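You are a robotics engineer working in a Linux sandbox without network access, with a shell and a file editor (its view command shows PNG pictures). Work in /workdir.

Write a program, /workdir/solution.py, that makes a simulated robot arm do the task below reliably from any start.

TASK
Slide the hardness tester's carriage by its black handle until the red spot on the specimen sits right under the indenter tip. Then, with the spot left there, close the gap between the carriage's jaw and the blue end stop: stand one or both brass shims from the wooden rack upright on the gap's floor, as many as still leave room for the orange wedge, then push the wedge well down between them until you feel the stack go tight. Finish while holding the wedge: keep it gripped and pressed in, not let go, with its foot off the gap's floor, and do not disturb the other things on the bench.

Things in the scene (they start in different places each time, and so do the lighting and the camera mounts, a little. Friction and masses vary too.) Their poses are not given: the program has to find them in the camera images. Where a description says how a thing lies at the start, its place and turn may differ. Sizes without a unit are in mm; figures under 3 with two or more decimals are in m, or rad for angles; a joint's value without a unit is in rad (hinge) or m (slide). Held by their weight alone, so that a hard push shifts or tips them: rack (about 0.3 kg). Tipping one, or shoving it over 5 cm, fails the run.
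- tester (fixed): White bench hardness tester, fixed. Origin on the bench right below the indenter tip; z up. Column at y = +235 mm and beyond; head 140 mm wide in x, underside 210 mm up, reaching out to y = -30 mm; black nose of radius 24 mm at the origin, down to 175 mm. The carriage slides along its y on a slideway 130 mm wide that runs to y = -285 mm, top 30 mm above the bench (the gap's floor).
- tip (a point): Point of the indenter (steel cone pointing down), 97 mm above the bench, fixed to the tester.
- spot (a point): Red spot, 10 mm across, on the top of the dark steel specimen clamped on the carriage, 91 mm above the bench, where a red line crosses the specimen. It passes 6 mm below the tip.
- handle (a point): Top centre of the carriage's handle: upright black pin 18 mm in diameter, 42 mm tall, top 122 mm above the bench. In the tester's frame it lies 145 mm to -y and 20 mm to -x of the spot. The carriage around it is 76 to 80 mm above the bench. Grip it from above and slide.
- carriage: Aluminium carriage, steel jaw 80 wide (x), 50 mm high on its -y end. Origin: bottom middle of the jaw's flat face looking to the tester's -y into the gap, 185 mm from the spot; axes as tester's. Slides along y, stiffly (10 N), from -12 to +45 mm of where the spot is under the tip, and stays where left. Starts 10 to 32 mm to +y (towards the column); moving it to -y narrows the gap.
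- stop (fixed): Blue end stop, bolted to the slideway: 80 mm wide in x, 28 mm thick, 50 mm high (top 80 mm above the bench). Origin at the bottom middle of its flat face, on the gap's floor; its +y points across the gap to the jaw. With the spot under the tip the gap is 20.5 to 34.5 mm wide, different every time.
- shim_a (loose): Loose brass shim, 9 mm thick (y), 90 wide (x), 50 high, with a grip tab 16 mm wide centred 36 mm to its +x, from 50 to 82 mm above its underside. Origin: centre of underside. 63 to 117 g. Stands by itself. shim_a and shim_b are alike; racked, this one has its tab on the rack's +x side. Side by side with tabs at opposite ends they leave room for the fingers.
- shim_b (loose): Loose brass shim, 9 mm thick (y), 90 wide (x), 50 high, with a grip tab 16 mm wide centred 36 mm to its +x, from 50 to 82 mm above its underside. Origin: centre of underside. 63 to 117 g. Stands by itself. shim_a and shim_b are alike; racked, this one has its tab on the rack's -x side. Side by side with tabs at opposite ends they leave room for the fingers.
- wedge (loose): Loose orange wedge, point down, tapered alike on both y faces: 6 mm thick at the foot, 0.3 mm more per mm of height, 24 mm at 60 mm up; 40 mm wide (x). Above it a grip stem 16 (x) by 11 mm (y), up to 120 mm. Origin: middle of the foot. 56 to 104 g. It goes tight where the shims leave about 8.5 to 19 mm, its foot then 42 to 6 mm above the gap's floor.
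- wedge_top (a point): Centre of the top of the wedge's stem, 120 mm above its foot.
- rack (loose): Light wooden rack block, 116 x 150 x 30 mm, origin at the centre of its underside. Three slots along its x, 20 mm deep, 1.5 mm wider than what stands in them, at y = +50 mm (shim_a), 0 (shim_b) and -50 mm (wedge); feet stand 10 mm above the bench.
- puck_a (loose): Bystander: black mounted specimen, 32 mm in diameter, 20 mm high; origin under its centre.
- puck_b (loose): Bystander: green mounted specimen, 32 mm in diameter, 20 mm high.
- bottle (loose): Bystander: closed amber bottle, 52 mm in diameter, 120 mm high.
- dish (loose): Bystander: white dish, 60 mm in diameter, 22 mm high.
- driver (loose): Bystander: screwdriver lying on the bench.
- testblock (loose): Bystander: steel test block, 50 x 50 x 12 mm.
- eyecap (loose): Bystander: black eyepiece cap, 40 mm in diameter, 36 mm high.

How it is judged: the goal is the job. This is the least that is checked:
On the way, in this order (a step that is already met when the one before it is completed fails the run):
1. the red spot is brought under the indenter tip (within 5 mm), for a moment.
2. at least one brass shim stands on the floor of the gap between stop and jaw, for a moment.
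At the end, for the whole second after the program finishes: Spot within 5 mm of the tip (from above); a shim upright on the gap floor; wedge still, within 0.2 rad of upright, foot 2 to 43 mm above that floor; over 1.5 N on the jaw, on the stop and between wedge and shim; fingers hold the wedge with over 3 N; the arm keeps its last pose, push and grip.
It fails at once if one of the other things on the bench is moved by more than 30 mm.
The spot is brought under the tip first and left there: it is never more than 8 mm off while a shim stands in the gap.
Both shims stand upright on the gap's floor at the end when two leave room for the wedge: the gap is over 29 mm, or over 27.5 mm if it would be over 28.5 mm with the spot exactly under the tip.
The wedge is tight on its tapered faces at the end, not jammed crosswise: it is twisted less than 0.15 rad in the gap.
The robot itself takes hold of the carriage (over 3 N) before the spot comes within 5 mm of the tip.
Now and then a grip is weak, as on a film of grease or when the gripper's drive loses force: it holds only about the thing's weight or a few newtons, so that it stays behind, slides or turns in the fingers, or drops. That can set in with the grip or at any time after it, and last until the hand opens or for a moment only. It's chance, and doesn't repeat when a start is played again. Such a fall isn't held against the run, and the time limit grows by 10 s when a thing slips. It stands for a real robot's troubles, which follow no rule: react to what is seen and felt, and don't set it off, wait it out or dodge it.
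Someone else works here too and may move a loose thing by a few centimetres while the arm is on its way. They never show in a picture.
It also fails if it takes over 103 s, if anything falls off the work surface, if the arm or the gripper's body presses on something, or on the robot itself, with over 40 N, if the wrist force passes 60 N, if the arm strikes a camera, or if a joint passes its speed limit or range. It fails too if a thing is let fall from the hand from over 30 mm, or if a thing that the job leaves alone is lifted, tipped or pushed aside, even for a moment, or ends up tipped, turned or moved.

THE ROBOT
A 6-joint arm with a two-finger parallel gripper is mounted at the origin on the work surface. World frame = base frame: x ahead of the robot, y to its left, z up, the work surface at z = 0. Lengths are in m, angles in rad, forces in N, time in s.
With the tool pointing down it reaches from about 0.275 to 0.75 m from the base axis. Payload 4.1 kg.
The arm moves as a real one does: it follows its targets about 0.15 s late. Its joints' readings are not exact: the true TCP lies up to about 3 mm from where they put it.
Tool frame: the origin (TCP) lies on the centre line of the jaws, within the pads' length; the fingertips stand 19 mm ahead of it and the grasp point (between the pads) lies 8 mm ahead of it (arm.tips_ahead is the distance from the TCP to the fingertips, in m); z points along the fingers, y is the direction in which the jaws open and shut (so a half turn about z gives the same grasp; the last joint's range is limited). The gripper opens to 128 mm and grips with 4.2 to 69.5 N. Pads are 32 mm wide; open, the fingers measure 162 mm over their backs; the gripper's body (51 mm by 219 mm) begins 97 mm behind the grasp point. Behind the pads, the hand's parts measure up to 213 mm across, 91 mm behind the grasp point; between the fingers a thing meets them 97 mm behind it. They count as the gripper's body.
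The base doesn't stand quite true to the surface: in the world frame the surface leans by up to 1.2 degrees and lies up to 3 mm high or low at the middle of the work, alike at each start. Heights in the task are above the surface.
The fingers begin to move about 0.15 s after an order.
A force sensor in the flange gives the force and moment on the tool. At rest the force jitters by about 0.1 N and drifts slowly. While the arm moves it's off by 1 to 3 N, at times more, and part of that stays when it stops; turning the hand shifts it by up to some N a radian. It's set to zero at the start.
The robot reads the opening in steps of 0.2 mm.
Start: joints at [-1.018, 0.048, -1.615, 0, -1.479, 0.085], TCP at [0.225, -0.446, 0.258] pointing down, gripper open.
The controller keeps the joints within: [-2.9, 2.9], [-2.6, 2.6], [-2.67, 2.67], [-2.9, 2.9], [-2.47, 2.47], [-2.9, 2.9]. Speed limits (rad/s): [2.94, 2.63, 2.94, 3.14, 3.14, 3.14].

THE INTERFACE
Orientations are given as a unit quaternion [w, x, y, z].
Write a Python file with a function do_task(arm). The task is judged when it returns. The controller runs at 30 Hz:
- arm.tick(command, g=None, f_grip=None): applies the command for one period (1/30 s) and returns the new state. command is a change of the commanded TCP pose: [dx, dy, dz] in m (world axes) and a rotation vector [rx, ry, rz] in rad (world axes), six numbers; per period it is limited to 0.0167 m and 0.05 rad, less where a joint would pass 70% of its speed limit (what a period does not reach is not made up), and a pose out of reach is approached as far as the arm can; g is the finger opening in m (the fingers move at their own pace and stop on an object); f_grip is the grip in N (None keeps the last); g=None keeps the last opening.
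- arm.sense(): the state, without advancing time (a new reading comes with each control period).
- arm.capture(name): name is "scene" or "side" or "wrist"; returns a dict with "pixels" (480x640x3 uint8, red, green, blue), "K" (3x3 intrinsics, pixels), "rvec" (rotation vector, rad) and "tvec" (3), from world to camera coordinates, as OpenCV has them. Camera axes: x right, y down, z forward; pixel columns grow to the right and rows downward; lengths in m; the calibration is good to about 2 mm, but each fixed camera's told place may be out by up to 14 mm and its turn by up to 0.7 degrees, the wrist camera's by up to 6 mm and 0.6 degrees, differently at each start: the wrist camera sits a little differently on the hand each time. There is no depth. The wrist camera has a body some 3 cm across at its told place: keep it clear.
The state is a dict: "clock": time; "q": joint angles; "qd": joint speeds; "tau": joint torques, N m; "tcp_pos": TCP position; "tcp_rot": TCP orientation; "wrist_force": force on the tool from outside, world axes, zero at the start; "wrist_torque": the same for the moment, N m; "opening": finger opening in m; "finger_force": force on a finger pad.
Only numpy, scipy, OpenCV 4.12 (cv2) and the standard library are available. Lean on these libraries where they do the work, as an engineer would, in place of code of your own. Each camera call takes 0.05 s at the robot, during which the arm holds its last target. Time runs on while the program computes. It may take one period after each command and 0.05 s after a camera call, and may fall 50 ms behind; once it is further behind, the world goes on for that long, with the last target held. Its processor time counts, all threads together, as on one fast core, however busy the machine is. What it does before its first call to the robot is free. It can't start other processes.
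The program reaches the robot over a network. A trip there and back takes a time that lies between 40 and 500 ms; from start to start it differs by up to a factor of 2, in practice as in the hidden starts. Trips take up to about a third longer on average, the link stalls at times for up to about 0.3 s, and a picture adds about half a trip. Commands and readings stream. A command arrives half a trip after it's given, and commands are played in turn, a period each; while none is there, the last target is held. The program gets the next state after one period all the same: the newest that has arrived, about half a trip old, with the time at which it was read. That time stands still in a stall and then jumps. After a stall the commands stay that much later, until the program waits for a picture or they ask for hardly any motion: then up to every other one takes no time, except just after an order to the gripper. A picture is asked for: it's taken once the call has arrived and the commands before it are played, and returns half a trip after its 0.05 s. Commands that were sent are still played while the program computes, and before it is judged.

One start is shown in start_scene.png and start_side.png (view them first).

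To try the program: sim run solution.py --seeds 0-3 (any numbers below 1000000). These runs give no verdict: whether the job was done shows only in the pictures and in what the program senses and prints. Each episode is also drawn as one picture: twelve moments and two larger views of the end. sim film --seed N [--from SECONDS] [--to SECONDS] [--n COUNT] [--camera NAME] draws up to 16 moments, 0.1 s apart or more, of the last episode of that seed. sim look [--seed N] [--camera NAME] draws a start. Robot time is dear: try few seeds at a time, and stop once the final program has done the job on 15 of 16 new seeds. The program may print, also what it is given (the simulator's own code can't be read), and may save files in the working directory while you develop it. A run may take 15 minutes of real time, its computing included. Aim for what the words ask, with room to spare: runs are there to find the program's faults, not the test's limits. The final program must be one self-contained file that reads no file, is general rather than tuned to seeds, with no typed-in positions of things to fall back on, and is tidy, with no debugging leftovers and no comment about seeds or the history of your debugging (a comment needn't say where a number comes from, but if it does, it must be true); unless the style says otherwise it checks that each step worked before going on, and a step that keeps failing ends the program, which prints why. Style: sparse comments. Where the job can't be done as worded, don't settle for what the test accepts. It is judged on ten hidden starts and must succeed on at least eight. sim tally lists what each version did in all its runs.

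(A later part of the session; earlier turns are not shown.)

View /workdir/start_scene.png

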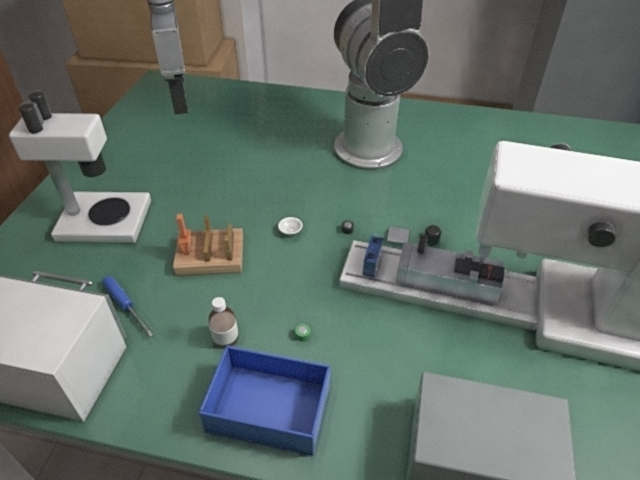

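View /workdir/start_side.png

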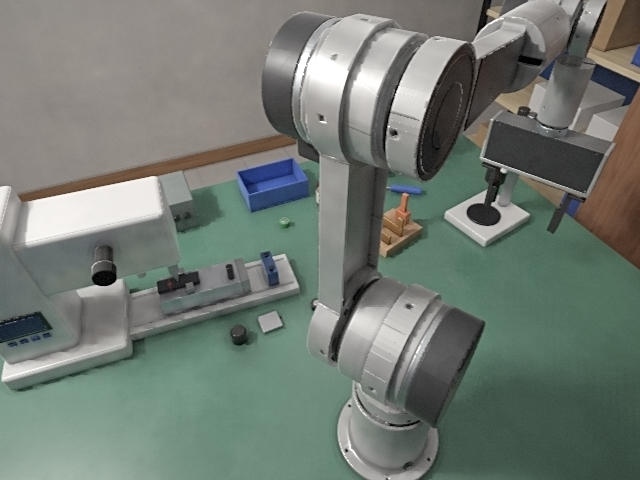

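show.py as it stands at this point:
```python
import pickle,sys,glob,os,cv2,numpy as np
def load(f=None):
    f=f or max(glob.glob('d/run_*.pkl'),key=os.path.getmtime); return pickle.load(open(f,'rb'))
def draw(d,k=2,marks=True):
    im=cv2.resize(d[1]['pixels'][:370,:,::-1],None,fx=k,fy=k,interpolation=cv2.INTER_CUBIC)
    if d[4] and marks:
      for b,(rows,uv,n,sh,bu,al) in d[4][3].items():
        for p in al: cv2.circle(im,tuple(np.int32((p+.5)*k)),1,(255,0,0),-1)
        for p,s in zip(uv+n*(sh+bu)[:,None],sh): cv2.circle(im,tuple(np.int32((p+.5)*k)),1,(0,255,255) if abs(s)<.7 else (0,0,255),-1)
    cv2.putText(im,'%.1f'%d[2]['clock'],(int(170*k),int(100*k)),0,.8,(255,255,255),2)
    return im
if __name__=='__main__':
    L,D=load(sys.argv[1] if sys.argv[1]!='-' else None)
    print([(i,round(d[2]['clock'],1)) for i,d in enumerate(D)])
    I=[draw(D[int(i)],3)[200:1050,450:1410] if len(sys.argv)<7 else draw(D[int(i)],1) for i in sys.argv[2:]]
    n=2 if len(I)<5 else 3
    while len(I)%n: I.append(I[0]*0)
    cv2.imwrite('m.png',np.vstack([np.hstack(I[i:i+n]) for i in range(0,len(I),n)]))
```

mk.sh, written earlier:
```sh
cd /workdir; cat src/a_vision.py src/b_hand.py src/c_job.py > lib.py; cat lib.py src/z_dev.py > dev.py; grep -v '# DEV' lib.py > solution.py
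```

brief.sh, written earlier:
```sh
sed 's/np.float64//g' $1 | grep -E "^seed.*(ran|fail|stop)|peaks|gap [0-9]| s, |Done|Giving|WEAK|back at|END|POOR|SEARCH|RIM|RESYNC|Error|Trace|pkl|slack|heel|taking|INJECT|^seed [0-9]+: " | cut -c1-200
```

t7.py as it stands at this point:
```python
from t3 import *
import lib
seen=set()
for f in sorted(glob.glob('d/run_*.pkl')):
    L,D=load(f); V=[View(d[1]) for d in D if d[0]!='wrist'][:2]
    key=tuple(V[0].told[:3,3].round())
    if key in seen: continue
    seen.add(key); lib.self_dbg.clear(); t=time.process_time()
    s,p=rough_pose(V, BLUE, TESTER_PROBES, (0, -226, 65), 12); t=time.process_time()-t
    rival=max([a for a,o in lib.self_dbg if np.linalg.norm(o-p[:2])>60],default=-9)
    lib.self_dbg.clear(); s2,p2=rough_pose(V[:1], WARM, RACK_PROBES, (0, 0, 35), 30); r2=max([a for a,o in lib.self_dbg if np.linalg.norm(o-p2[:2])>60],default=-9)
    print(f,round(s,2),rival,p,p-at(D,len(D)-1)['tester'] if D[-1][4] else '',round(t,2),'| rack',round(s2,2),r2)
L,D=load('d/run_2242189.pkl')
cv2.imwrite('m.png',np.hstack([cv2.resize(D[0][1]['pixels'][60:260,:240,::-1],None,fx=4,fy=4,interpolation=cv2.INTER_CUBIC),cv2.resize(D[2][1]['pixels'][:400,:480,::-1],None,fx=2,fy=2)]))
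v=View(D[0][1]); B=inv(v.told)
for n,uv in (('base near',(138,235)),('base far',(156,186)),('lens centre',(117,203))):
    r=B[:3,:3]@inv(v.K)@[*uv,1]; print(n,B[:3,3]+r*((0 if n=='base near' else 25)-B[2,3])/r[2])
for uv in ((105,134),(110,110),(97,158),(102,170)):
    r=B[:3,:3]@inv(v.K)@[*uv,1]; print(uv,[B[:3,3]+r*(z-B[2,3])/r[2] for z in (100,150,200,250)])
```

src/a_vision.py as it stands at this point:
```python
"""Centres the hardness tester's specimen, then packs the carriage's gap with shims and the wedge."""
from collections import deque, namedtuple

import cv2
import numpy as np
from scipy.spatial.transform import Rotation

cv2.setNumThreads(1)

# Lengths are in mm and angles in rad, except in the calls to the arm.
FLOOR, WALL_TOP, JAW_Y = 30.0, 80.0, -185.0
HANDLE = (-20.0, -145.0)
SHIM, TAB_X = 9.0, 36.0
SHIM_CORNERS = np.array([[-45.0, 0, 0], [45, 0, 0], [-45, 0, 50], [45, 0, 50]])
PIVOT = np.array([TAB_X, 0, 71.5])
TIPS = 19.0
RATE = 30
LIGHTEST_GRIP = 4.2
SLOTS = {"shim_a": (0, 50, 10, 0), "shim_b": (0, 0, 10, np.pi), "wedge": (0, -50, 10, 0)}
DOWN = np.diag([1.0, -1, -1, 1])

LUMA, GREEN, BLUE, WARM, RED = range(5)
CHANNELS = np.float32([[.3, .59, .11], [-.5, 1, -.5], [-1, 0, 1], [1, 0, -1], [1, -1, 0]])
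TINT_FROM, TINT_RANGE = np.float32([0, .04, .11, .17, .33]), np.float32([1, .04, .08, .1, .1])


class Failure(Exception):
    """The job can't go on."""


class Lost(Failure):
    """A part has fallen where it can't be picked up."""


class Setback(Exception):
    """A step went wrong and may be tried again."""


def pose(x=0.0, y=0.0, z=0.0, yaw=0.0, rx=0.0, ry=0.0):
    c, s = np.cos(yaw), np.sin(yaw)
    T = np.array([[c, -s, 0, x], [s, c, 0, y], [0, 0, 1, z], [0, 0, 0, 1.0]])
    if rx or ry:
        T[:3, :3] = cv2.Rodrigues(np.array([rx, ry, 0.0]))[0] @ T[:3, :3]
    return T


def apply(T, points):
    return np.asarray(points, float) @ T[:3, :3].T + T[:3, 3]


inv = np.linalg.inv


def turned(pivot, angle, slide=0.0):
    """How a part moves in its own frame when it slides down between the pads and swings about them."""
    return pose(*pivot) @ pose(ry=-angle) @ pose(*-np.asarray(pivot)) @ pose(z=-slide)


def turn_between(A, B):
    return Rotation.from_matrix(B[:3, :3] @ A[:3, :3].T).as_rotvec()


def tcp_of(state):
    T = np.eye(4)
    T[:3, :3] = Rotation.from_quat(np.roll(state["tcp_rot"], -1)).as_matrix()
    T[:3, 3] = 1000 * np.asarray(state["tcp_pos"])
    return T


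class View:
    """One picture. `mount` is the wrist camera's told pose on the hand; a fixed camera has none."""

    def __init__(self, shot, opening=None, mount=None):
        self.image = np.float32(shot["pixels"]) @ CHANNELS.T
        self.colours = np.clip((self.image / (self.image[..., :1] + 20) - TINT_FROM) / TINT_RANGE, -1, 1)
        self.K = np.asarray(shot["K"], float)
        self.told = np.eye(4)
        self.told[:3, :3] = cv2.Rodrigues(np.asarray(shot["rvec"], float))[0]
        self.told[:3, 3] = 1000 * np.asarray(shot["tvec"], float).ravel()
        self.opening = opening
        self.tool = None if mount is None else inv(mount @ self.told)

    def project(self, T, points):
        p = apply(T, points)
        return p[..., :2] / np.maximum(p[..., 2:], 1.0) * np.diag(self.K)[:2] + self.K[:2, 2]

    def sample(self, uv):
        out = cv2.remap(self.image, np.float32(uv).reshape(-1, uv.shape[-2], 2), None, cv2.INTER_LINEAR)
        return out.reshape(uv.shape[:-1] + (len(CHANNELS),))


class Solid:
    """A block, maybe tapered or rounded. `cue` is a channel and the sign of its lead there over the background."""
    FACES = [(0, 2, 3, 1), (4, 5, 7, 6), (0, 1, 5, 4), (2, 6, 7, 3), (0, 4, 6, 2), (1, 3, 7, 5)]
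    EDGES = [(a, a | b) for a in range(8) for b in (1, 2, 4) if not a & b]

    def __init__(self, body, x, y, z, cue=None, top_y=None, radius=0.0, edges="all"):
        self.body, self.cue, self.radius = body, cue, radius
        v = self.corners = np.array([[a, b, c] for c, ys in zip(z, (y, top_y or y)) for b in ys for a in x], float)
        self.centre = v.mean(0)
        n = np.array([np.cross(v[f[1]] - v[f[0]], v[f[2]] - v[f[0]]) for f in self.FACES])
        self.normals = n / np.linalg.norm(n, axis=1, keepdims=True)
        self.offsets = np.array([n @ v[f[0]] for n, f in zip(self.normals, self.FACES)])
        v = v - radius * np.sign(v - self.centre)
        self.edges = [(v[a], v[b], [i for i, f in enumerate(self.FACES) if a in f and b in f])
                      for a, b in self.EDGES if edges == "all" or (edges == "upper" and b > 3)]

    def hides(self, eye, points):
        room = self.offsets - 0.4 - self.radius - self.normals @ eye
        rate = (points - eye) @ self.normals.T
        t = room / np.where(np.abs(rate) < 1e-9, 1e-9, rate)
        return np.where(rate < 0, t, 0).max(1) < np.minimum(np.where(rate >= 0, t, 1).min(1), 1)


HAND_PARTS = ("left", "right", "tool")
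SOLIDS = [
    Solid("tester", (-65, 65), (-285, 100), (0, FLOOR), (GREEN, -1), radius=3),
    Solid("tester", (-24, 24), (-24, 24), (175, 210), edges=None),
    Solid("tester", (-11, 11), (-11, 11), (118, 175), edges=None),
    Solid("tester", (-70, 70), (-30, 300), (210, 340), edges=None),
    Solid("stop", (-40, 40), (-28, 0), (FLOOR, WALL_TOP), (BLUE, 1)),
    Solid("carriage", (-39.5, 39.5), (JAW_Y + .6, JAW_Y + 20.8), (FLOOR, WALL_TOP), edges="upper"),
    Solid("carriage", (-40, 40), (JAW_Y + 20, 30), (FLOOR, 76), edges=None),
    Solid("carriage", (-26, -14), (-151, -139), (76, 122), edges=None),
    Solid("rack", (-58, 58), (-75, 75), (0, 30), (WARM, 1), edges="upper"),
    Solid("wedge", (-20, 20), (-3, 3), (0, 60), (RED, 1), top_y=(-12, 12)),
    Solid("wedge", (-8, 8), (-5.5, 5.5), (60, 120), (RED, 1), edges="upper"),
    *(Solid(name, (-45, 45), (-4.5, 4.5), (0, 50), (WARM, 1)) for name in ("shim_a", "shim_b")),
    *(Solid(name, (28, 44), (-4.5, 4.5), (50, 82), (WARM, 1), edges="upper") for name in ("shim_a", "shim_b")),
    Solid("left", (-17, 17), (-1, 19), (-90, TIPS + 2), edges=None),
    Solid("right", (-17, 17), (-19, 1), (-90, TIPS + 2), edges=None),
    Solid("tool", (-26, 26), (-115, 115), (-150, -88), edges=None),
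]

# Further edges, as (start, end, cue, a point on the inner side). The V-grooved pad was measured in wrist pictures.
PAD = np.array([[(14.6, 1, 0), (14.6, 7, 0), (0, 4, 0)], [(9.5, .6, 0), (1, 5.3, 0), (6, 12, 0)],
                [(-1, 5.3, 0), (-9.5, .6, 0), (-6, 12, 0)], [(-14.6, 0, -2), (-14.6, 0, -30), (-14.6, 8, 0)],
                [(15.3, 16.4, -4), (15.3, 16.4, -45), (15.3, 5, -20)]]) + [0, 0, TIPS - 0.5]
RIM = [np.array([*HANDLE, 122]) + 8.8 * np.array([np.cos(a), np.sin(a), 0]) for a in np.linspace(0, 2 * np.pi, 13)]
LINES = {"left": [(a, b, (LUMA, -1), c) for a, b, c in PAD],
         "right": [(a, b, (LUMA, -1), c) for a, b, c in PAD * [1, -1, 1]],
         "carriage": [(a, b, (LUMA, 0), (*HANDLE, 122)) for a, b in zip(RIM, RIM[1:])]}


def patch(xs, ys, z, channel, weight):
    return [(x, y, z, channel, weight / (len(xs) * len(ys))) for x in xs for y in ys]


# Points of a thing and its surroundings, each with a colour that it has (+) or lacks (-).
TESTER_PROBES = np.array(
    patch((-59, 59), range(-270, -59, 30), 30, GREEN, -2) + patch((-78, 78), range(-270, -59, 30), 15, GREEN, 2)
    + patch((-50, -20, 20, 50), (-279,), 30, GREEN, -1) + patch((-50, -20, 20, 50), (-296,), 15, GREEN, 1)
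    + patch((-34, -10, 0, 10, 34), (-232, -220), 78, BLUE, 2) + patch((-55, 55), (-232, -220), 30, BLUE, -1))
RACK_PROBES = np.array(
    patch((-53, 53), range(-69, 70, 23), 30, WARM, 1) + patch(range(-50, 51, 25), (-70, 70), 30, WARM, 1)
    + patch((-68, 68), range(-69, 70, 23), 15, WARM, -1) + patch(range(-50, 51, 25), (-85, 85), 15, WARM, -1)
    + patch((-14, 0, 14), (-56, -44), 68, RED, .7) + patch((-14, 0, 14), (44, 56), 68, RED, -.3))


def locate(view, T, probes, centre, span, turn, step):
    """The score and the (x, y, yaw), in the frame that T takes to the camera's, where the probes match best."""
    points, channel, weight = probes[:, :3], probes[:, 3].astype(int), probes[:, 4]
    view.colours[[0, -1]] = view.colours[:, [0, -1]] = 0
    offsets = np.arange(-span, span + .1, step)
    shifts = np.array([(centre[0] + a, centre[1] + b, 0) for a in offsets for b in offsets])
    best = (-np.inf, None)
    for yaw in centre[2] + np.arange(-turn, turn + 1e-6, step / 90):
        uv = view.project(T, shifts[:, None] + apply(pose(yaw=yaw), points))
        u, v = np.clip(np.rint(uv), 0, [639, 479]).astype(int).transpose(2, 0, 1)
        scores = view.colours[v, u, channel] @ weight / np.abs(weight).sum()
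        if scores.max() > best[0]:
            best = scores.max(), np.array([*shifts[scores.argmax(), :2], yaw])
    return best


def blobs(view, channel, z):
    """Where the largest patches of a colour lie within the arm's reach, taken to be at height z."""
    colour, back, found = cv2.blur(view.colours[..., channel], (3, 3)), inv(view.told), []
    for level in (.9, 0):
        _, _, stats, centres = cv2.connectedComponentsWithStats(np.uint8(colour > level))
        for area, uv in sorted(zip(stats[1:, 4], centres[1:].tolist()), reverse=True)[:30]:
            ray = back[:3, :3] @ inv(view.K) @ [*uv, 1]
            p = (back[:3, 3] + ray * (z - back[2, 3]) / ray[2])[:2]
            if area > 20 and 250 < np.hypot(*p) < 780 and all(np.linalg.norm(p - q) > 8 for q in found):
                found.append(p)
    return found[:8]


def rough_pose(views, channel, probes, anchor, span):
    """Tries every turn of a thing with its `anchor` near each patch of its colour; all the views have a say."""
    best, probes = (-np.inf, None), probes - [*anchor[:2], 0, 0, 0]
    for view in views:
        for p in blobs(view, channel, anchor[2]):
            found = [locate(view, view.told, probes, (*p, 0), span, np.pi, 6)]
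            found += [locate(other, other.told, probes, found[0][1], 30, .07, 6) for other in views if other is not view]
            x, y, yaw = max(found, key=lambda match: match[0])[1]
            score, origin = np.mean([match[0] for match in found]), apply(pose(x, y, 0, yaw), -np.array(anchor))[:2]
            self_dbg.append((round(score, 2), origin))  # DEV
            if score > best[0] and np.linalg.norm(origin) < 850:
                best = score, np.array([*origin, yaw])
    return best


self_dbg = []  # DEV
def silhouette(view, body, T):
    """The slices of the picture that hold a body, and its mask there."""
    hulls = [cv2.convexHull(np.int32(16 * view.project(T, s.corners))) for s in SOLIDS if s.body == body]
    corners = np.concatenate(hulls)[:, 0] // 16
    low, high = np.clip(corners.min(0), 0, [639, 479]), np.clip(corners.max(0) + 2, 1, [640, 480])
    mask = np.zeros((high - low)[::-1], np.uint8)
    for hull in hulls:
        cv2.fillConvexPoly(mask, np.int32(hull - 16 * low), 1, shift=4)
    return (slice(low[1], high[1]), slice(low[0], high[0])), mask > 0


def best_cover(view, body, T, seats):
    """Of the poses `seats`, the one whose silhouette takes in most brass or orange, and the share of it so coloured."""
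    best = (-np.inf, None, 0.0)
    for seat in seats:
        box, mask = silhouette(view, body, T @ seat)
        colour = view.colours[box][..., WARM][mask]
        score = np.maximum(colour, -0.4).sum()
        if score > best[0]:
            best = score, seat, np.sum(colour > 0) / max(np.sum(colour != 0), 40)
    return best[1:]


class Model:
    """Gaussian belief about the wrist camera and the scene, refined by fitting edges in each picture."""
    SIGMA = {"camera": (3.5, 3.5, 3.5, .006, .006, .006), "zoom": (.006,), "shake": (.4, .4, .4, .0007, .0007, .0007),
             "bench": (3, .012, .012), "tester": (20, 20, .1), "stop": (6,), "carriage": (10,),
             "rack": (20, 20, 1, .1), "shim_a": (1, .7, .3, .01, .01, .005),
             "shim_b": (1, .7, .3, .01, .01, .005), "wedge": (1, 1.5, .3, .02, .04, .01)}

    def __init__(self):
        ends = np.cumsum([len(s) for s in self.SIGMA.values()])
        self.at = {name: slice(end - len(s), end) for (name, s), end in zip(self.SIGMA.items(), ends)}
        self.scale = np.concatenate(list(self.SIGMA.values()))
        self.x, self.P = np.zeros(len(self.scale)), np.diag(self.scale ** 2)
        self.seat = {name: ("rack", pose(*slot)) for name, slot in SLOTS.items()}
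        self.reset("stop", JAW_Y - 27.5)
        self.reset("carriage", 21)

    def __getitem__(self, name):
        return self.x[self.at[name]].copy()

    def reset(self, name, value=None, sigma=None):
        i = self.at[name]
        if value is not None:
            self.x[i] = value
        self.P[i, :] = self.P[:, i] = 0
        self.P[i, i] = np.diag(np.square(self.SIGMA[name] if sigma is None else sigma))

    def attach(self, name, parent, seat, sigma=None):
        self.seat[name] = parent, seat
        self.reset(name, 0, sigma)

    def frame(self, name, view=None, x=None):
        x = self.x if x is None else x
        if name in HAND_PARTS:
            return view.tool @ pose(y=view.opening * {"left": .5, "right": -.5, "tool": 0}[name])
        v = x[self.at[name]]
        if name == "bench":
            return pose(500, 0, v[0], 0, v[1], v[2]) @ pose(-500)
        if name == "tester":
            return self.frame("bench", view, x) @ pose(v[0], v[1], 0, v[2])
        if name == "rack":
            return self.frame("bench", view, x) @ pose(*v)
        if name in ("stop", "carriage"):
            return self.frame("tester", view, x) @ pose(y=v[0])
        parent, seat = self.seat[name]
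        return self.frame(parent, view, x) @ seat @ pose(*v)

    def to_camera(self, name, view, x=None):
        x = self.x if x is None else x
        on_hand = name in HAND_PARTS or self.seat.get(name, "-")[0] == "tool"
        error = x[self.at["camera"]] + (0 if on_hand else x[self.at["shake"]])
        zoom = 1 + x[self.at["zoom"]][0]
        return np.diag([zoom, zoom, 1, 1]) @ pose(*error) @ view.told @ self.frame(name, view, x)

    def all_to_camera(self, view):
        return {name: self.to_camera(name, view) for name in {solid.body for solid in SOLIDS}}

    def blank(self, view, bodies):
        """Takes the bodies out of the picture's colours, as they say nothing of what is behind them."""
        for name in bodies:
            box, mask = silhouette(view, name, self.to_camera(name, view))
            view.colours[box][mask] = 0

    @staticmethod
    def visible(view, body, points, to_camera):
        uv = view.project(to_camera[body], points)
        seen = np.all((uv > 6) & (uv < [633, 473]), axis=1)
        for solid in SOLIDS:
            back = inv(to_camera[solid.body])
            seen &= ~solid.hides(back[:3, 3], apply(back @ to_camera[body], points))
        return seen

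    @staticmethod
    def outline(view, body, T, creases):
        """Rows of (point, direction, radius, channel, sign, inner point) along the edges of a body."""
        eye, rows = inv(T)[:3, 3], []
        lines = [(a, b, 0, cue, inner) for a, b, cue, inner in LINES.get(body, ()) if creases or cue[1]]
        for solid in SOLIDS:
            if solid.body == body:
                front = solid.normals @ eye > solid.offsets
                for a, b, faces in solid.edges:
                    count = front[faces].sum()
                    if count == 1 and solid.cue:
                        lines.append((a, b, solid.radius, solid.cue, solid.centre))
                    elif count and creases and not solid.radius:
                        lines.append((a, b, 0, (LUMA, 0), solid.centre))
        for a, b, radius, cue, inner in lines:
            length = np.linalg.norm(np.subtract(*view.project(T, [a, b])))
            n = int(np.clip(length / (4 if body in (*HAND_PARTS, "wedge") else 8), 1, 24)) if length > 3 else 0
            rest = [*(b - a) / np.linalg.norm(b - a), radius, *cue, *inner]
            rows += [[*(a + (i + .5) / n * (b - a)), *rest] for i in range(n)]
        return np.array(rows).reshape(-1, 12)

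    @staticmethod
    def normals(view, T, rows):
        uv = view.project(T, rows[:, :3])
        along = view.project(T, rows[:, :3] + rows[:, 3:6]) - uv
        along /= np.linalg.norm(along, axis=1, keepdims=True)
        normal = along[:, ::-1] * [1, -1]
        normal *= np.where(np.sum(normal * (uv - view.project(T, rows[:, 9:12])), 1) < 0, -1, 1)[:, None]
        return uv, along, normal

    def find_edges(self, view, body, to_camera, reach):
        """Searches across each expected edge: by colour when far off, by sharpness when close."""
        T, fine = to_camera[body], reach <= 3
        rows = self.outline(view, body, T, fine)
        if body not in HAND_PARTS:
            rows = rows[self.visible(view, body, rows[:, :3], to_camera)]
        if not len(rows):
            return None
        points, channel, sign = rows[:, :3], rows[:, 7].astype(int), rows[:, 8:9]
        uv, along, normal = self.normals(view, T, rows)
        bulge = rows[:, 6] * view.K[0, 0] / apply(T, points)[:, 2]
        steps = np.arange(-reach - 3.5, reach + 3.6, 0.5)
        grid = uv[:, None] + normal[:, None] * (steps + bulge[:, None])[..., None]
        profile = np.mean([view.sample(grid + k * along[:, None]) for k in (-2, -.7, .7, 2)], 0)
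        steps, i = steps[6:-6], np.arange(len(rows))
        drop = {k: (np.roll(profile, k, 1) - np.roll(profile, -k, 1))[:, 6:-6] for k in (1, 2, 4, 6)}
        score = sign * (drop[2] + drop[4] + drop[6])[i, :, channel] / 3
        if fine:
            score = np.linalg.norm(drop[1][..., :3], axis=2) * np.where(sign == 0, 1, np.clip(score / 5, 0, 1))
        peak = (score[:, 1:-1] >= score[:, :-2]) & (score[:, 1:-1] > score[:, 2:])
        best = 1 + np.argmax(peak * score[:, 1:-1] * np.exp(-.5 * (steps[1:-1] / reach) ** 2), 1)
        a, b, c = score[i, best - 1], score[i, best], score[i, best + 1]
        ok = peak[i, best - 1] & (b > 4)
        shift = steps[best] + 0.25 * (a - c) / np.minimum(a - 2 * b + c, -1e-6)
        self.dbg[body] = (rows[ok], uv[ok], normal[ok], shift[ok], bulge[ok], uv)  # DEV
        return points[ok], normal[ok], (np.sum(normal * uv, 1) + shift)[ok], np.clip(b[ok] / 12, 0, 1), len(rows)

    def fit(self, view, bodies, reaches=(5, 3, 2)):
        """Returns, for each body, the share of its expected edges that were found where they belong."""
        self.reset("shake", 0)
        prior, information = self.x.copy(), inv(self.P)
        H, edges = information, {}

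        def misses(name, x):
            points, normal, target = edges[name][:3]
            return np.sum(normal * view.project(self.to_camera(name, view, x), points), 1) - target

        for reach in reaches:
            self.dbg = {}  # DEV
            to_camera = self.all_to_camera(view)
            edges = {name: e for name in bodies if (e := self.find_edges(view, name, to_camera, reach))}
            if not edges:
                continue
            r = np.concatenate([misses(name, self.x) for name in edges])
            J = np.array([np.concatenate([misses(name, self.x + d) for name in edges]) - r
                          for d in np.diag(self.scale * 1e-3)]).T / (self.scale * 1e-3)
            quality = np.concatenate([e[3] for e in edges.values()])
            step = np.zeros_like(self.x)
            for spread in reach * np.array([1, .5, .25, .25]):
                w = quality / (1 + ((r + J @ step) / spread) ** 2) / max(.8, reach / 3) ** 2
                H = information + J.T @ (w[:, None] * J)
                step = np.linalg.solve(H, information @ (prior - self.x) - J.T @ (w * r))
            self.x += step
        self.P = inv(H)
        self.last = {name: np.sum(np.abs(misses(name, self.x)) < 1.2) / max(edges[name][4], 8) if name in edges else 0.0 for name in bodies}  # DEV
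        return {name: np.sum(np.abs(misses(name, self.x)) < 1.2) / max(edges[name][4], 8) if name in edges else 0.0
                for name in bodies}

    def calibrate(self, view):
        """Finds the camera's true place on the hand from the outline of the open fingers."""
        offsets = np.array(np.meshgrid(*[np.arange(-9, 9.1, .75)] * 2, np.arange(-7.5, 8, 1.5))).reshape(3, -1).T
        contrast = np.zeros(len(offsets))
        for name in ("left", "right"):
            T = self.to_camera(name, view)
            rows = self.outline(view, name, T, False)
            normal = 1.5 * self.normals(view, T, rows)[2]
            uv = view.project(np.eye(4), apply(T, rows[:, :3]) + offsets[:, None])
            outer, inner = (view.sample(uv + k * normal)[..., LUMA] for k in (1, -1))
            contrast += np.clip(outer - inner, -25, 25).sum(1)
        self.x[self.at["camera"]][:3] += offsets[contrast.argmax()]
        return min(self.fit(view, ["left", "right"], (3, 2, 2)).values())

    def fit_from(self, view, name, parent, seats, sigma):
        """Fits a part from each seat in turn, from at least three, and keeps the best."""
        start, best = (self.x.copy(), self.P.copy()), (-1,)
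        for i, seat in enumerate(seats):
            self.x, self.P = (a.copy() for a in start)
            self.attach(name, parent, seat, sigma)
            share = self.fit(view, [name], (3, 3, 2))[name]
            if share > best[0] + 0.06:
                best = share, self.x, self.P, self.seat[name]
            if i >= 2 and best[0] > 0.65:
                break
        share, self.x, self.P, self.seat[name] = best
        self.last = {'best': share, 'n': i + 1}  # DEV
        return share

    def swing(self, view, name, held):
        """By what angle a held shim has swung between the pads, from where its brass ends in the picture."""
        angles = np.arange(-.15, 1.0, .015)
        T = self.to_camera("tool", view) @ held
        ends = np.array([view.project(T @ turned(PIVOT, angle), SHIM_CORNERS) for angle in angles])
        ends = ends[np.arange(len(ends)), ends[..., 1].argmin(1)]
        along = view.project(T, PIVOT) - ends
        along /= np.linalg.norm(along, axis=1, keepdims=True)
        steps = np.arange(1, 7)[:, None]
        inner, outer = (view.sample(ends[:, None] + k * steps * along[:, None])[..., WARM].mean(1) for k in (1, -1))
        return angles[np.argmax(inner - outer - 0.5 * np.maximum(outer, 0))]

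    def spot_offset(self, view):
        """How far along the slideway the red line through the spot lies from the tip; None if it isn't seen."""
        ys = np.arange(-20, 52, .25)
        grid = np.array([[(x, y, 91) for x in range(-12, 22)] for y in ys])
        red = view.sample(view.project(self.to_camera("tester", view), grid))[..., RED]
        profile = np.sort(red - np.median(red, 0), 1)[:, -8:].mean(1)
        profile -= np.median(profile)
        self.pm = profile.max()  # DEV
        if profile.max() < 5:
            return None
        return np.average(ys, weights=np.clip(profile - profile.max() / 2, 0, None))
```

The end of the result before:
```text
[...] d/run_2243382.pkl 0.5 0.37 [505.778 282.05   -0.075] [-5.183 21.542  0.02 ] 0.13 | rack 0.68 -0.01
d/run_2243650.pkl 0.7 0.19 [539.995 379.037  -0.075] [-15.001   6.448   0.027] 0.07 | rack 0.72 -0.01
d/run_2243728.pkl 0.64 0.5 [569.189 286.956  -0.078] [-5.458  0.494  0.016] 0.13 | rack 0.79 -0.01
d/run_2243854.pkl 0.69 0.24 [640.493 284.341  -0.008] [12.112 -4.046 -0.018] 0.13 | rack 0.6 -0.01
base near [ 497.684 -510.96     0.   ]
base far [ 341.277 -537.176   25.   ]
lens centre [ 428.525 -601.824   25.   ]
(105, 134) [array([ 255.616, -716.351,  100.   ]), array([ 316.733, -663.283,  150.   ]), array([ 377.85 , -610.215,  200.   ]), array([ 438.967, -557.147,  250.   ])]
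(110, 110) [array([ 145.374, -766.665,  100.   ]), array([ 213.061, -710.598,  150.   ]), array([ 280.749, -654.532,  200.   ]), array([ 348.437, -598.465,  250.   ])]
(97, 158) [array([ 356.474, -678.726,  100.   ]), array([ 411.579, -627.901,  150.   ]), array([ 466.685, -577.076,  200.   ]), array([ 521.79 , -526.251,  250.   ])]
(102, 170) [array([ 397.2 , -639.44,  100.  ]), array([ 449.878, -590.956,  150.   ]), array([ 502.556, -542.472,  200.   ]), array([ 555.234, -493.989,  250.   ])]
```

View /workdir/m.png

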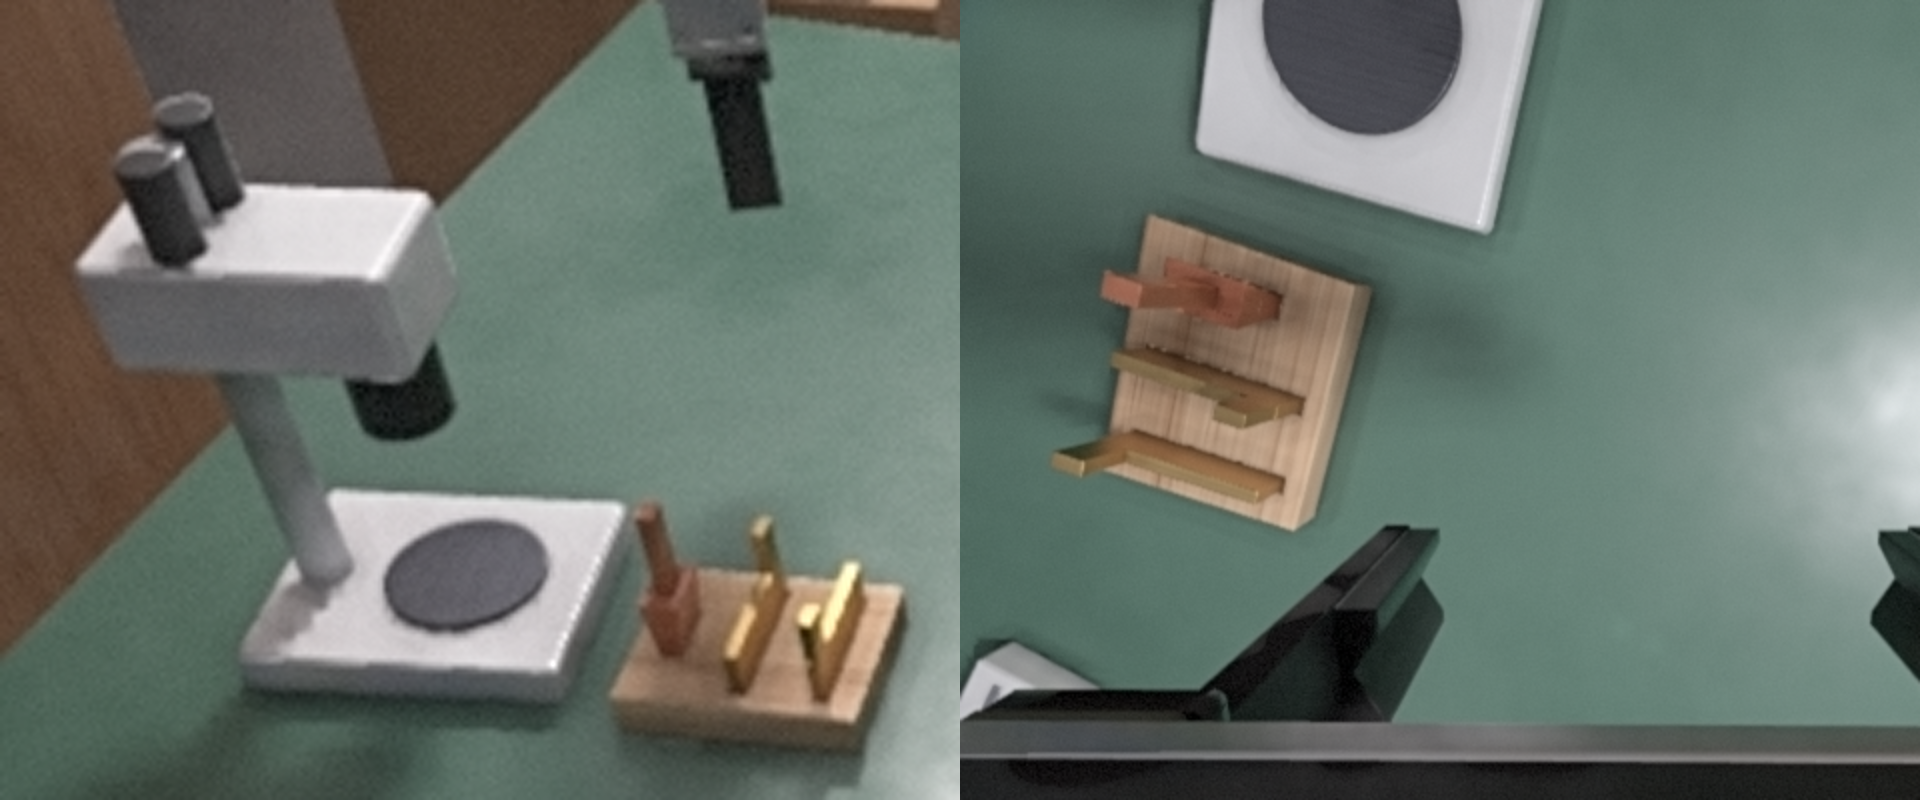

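```bash
cd /workdir; sed -i 's/^    print(f,round(s,2),rival,p,/    print(f,round(s,2),rival,rv,/; s/^    lib.self_dbg.clear(); s2/    rv=[(o-p[:2]).round() for a,o in lib.self_dbg if a==rival]\n&/' t7.py; python3 t7.py | head -22 | cut -c1-100; sim run dev.py --seeds 11 > o.txt; sh brief.sh o.txt; grep -E "rack|near" o.txt
```

```text
d/run_2231765.pkl 0.69 0.27 [array([-49.,  83.])]  0.28 | rack 0.76 0.13
d/run_2235059.pkl 0.64 0.51 [array([ 562., -257.])] [-12.737   5.06   -0.028] 0.16 | rack 0.6 -9
d/run_2235197.pkl 0.7 0.32 [array([ 406., -543.])] [ 1.091  0.553 -0.058] 0.27 | rack 0.62 0.15
d/run_2236706.pkl 0.71 0.13 [array([  59., -215.])] [17.248 14.775 -0.054] 0.13 | rack 0.64 0.0
d/run_2237961.pkl 0.55 0.32 [array([ 416., -504.])] [-16.624   7.428   0.022] 0.14 | rack 0.54 0.03
d/run_2237982.pkl 0.59 0.21 [array([-120., -601.]), array([  52., -442.])] [-10.691  11.611  -0.013]
d/run_2238346.pkl 0.69 0.51 [array([ 494., -309.])] [-1.247  8.572 -0.015] 0.15 | rack 0.64 0.01
d/run_2238428.pkl 0.71 0.31 [array([ 420., -473.])] [ 7.938 -5.761 -0.026] 0.14 | rack 0.67 -0.05
d/run_2238456.pkl 0.62 0.21 [array([-228.,  302.])] [-13.888 -12.06    0.048] 0.18 | rack 0.43 0.09
d/run_2238474.pkl 0.55 0.33 [array([ 351., -459.])] [11.704  4.1    0.017] 0.11 | rack 0.62 -0.02
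d/run_2242189.pkl 0.42 0.32 [array([-174.,  296.])] [-262.615 -393.327    1.267] 0.12 | rack 0.62 -0
d/run_2242598.pkl 0.68 0.31 [array([ 244., -573.])] [10.666  9.208 -0.023] 0.13 | rack 0.6 -9
d/run_2242671.pkl 0.53 0.27 [array([ 447., -250.])] [-3.805 14.326  0.034] 0.16 | rack 0.68 0.04
d/run_2242737.pkl 0.7 0.32 [array([ 357., -425.])] [ 6.811 18.524  0.004] 0.21 | rack 0.61 0.12
d/run_2242786.pkl 0.71 0.26 [array([ -23., -483.])] [18.507  4.411 -0.007] 0.18 | rack 0.65 0.0
d/run_2243217.pkl 0.7 0.5 [array([ 429., -349.])] [16.958  5.836 -0.04 ] 0.21 | rack 0.73 0.03
d/run_2243354.pkl 0.7 0.25 [array([ 396., -476.])] [16.654 15.669  0.023] 0.2 | rack 0.68 -0.02
d/run_2243369.pkl 0.49 0.38 [array([-234., -211.])] [24.724  1.978 -0.047] 0.16 | rack 0.73 -0.03
d/run_2243382.pkl 0.5 0.37 [array([ 537., -268.])] [-5.183 21.542  0.02 ] 0.14 | rack 0.68 -0.01
d/run_2243650.pkl 0.7 0.19 [array([-101., -622.])] [-15.001   6.448   0.027] 0.08 | rack 0.72 -0.01
d/run_2243728.pkl 0.64 0.5 [array([ 434., -305.])] [-5.458  0.494  0.016] 0.13 | rack 0.79 -0.01
d/run_2243854.pkl 0.69 0.24 [array([ 118., -835.])] [12.112 -4.046 -0.018] 0.13 | rack 0.6 -0.01
seed 11: ran (42.58 s, 0.92 s of it while the program computed)
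  peaks (forces smoothed over 0.04 s; joint_speed as a share of its limit): {'wrist_N': 21.1, 'joint_speed': 0.46}
    [12.1] gap 21.174
    [25.4] slack [-0.4   -0.568]
    [41.2] END [-2.547  1.016 15.194] tight 59.993 59.808 [   0.258 -191.324   60.292] [ 0.001 -0.011  0.001] spot 0.484 [-0.31] 39.956
    Done: 1 shim(s), wedge pressed in with 15 N, its foot 30 mm above the floor
    d/run_2244999.pkl
    [0.3] rack rough 0.618 [ 453.353 -389.981    0.325]
    [14.1] rack {'rack': 1.0} [ 450.345 -376.444    1.211    0.14 ] [-3.008 13.537  1.211 -0.185]
    [15.5] near {'rack': 0.98, 'shim_b': 0.78} [ 450.336 -376.479    1.475    0.141] [ 0.654  0.071 -0.015 -0.003 -0.003  0.001]
    [27.5] rack {'rack': 1.0} [ 450.126 -376.734    1.034    0.14 ] [-0.191 -0.28  -0.543 -0.   ]
    [28.9] near {'rack': 0.97, 'wedge': 0.84} [ 450.109 -376.89     1.124    0.142] [-0.21   0.521  0.026 -0.005  0.005 -0.006]
```

```bash
cd /workdir; python3 - <<'E'
s=open('src/a_vision.py').read()
s=s.replace("patch((-55, 55), (-232, -220), 30, BLUE, -1))","patch((-55, 55), (-270, -232, -220, -150), 30, BLUE, -1)\n    + patch((-20, 20), (-160, -130, -100), 76, BLUE, -.5) + patch((-20, 20), (-160, -130, -100), 76, GREEN, -.5))")
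s=s.replace("if score > best[0] and np.linalg.norm(origin) < 850:","if np.linalg.norm(origin) >= 850: self_dbg.pop()  # DEV\n            if score > best[0] and np.linalg.norm(origin) < 850:")
open('src/a_vision.py','w').write(s)
E
sh mk.sh; python3 t7.py | head -23 | cut -c1-100
cat > inj2.py <<'E'

_once = set()
def once(k):
    if k in _once: return False
    _once.add(k); print('INJECT', k); return True
_tick = Hand.tick
def _t(h, *a, **k):
    if h.holding and h.squeeze == 50:
        h.n = getattr(h, 'n', 0) + 1
        if h.n == 12 and once('handle'): k['opening'] = 22; a = a[:2]
    if h.holding and h.squeeze == 25 and h.target[2, 3] > 200 and h.target[1, 3] > -60 and once('drop shim'): k['opening'] = 13; a = a[:2]; h.m = 0
    if hasattr(h, 'm'):
        h.m += 1
        if h.m == 5: k['opening'] = 0; a = a[:2]
    if h.holding and h.squeeze == 40 and getattr(h, 'arm_drop', 0) and once('drop wedge'): k['opening'] = 14; a = a[:2]; h.m = -3
    return _tick(h, *a, **k)
Hand.tick = _t
_fr = Job.find_rack
def _f(j, y):
    _fr(j, y)
    if once('rack'): j.model.x[j.model.at['rack']] += [25, 18, 0, .1]
Job.find_rack = _f
_sw = Job.see_wedge
def _s(j, v, h):
    _sw(j, v, h); j.k = getattr(j, 'k', 0) + 1
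    if j.k == 2: j.hand.arm_drop = 1
Job.see_wedge = _s
E
cat dev.py inj2.py > dev2.py; sim run dev2.py --seeds 2 | sed 's/np.float64//g' | cut -c1-200
```

```text
d/run_2231765.pkl 0.75 0.3 [array([ 2., 74.]), array([-40.,  93.])]  0.21 | rack 0.76 0.13
d/run_2235059.pkl 0.72 0.23 [array([ 352., -547.])] [-12.737   5.06   -0.028] 0.13 | rack 0.6 -9
d/run_2235197.pkl 0.76 0.27 [array([141., 330.])] [ 1.091  0.553 -0.058] 0.21 | rack 0.62 0.15
d/run_2236706.pkl 0.77 0.16 [array([  44., -215.])] [ 2.278 16.453  0.013] 0.11 | rack 0.64 0.0
d/run_2237961.pkl 0.62 0.11 [array([-745.,  180.])] [-16.624   7.428   0.022] 0.11 | rack 0.54 0.03
d/run_2237982.pkl 0.67 0.21 [array([  52., -442.])] [-10.691  11.611  -0.013] 0.13 | rack 0.61 -0.0
d/run_2238346.pkl 0.77 0.24 [array([ -21., -907.])] [-1.247  8.572 -0.015] 0.16 | rack 0.64 0.01
d/run_2238428.pkl 0.77 0.2 [array([   9., -103.])] [ 5.954 -5.802 -0.029] 0.16 | rack 0.67 -0.05
d/run_2238456.pkl 0.66 0.22 [array([-243.,  294.])] [  1.118 -16.73   -0.018] 0.14 | rack 0.43 0.09
d/run_2238474.pkl 0.62 0.19 [array([ -47., -890.])] [11.704  4.1    0.017] 0.19 | rack 0.62 -0.02
d/run_2242189.pkl 0.48 0.38 [array([-198.,  305.])] [-238.588 -401.581    1.133] 0.13 | rack 0.62 -0
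d/run_2242598.pkl 0.73 0.28 [array([ 244., -573.])] [10.666  9.208 -0.023] 0.21 | rack 0.6 -9
d/run_2242671.pkl 0.6 0.23 [array([-265.,  289.]), array([-259.,  271.])] [ 8.594 12.181 -0.036] 0.1
d/run_2242737.pkl 0.74 0.18 [array([-43.,  76.])] [ 6.811 18.524  0.004] 0.22 | rack 0.61 0.12
d/run_2242786.pkl 0.75 0.25 [array([ -23., -483.])] [18.507  4.411 -0.007] 0.18 | rack 0.65 0.0
d/run_2243217.pkl 0.76 0.17 [array([-142.,  -31.])] [16.958  5.836 -0.04 ] 0.17 | rack 0.73 0.03
d/run_2243354.pkl 0.75 0.28 [array([-50.,  68.])] [16.654 15.669  0.023] 0.16 | rack 0.68 -0.02
d/run_2243369.pkl 0.57 0.35 [array([-208., -228.])] [9.673 2.605 0.02 ] 0.18 | rack 0.73 -0.03
d/run_2243382.pkl 0.56 0.24 [array([ -31., -913.]), array([  -4., -445.]), array([ -18., -442.])] [-
d/run_2243650.pkl 0.77 0.19 [array([  20., -142.]), array([   3., -967.])] [-4.419  3.221 -0.043] 0.
d/run_2243728.pkl 0.72 0.17 [array([  72., -463.])] [-5.458  0.494  0.016] 0.15 | rack 0.79 -0.01
d/run_2243854.pkl 0.74 0.13 [array([-428., -393.])] [12.112 -4.046 -0.018] 0.15 | rack 0.6 -0.01
base near [ 497.684 -510.96     0.   ]
seed 2: ran (63.68 s, 1.34 s of it while the program computed)
  peaks (forces smoothed over 0.04 s; joint_speed as a share of its limit): {'wrist_N': 17.6, 'joint_speed': 0.46}
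  printed:
    [0.3] rack rough 0.643 [ 527.523 -181.945   -0.075]
    [0.7] rough 0.772 [594.526 289.522  -0.078] cal 1.0 [ 1.367  3.342  0.893  0.006 -0.003  0.   ]
    [3.3] spot 19.025 17.584 [16.92] [-209.63] {'carriage': 0.82} [592.92  273.447  -0.09 ] [-1.315 -0.013 -0.001]
    INJECT handle
    [8.3] slid -0.167 21.96 0.0 [-0.017 -0.02  -0.354]
    [11.6] spot 24.356 9.416 [8.44] [-209.36] {'carriage': 0.93} [592.478 273.15   -0.092] [-1.502 -0.011  0.006]
    12 s, centring the spot: the spot is 8.4 mm off
    [16.7] slid -0.535 17.019 50.0 [ 2.169 10.104 -1.668]
    [19.9] spot 44.292 0.895 [0.279] [-209.189] {'carriage': 0.86} [592.546 273.191  -0.092] [-1.577 -0.009  0.007]
    [19.9] gap 24.468
    [21.5] rack {'rack': 1.0} [ 517.752 -198.594    0.909   -0.088] [ -9.77  -16.648   0.909  -0.013]
    INJECT rack
    [23.0] NEAR POOR {'rack': 0.0, 'shim_b': 0.23} [ 541.997 -182.129    1.076    0.011] [ 0.343  0.333  0.015 -0.001 -0.003  0.001]
    [24.2] rack {'rack': 1.0} [ 517.821 -198.697    0.719   -0.088] [-24.175 -16.568  -0.357  -0.099]
    [25.6] near {'rack': 1.0, 'shim_b': 0.93} [ 517.872 -198.718    0.946   -0.088] [-0.131 -0.041 -0.01   0.004 -0.     0.   ]
    [27.1] grip 8.784 24.987 [ 0.299 -0.449  0.632] [0.021 0.595 1.188]
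    INJECT drop shim
    shim_b has fallen where it can't be picked up; taking the other shim
    [32.6] rack {'rack': 1.0} [ 517.8   -198.697    0.427   -0.088] [-0.072  0.021 -0.519 -0.   ]
    [34.3] near {'rack': 0.97, 'shim_a': 0.84} [ 518.129 -198.929    0.754   -0.09 ] [-0.243  0.35   0.006 -0.009  0.005 -0.001]
    [36.0] grip 8.784 24.989 [ 0.322 -0.444  0.639] [-0.149  0.295 -0.017]
    [39.1] swing -0.0 {'tester': 0.28, 'stop': 0.93, 'carriage': 0.85} 24.988
    [41.9] wall [  36.559 -204.565  114.106] -204.806 [-0.072  1.959 -1.625]
    [42.8] floor [   1.047 -204.855   32.063] [-2.972  3.482 15.849]
    [45.3] in gap shim_a {'tester': 0.83, 'stop': 1.0, 'carriage': 0.86, 'shim_a': 0.88} [-0.009 -0.399 -0.014 -0.003 -0.003 -0.   ] ((-209.31013115235797), (-185.4052987504526))
    [45.3] slack [-0.176 -0.284]
    [47.2] rack {'rack': 1.0} [ 517.626 -198.753    0.675   -0.086] [-0.511  0.195 -0.13   0.004]
    [48.6] near {'rack': 1.0, 'wedge': 0.91} [ 517.77  -198.909    0.636   -0.087] [-0.648 -0.127 -0.057  0.001  0.002  0.003]
    [50.6] grip 10.797 39.943 [ 0.375 -0.586  0.699] [ 0.161 -0.299  1.124]
    [53.4] wedge in hand 21 {'best': 0.94, 'n': 3.0} [ 0.692  0.011 -1.8  ] 39.94
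    [54.6] wedge in hand 21 {'best': 0.88, 'n': 3.0} [-0.004  0.012 -3.295] 39.941
    INJECT drop wedge
    [55.2] slot ((-200.5024137488414), (-185.50184709232516)) [  -0.955 -192.86    83.757]
    [55.6] ON RIM [   0.133 -192.993   83.367]
    [56.7] wedge in hand 21 {'best': 0.79, 'n': 8.0} [  2.76    0.057 -30.689] 39.999
    [57.6] slot ((-200.48352659683127), (-185.4795079668352)) [   0.318 -191.239   84.779]
    [62.0] wedge in hand 21 {'best': 0.78, 'n': 3.0} [  2.019  -0.185 -31.23 ] 40.064
    [62.2] END [-2.597 -1.921 18.458] tight 50.556 56.045 [  -0.155 -192.294   55.115] [ 0.005 -0.002 -0.002] spot 0.918 [-0.488] 40.06
    Done: 1 shim(s), wedge pressed in with 18 N, its foot 25 mm above the floor
    WEAK at 29.0, 0.17 after grip, f=0.0 open=10.6
    d/run_2245904.pkl
seed 2 drawn, picture: /workdir/pics/film_32_2.png
1 run
```

View /workdir/pics/film_32_2.png

```bash
cd /workdir; python3 show.py - 11 12 13 18 19 20; sim film --seed 2 --from 28.5 --to 31.5 --n 12 --camera scene
```

View /workdir/m.png

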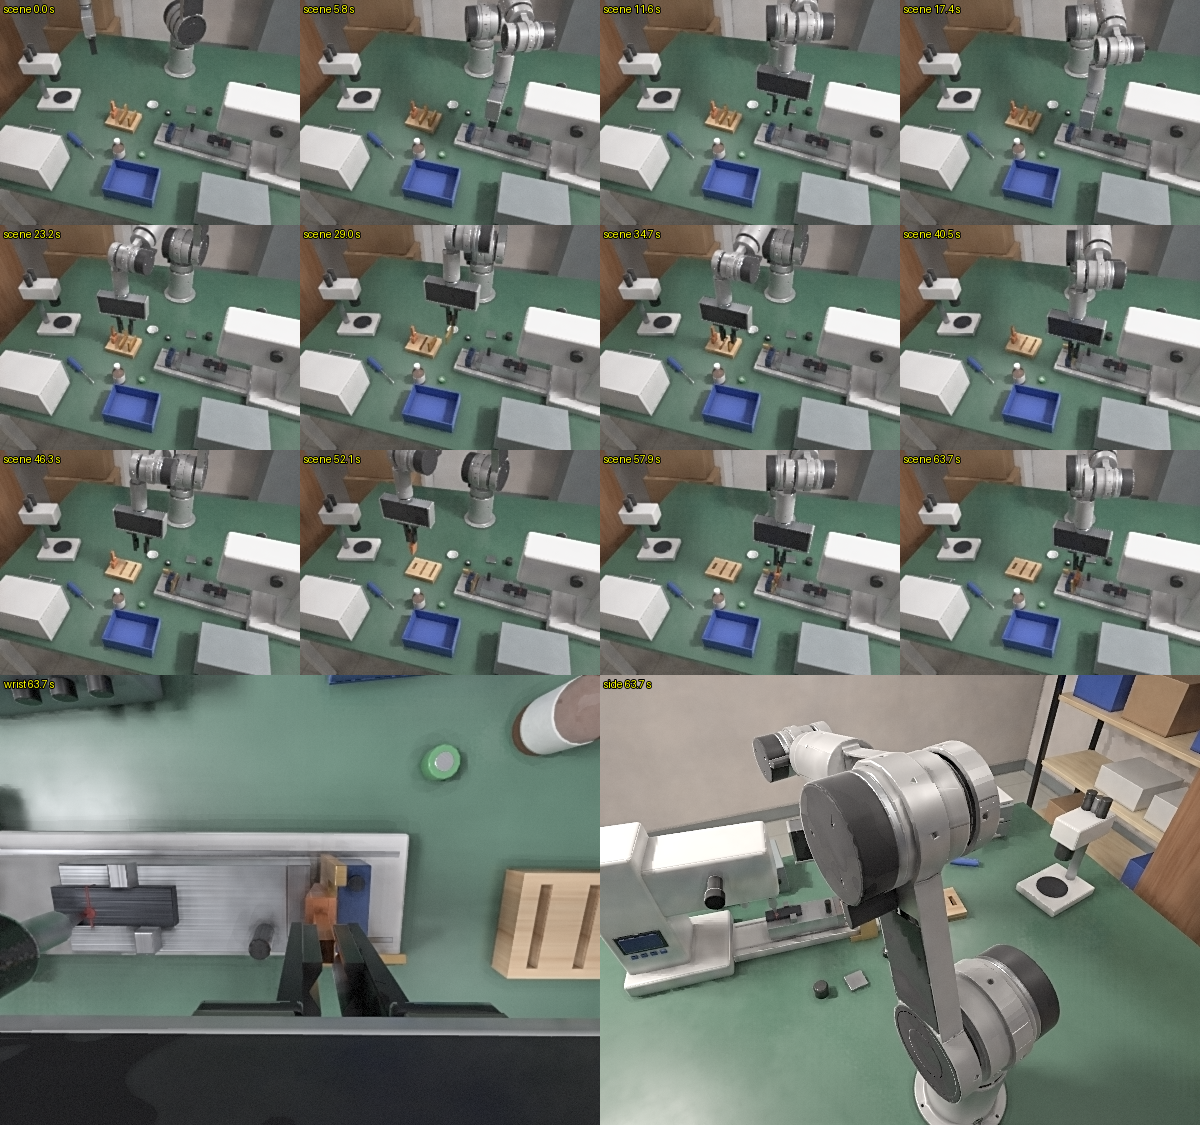

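```text
[(0, 0.1), (1, 0.3), (2, 0.7), (3, 3.3), (4, 5.8), (5, 11.6), (6, 14.0), (7, 19.9), (8, 21.5), (9, 23.0), (10, 24.2), (11, 25.6), (12, 31.1), (13, 32.6), (14, 34.3), (15, 39.1), (16, 45.3), (17, 47.2), (18, 48.6), (19, 53.4), (20, 54.6), (21, 56.7), (22, 62.0)]
picture: /workdir/pics/part_3_2.png
```

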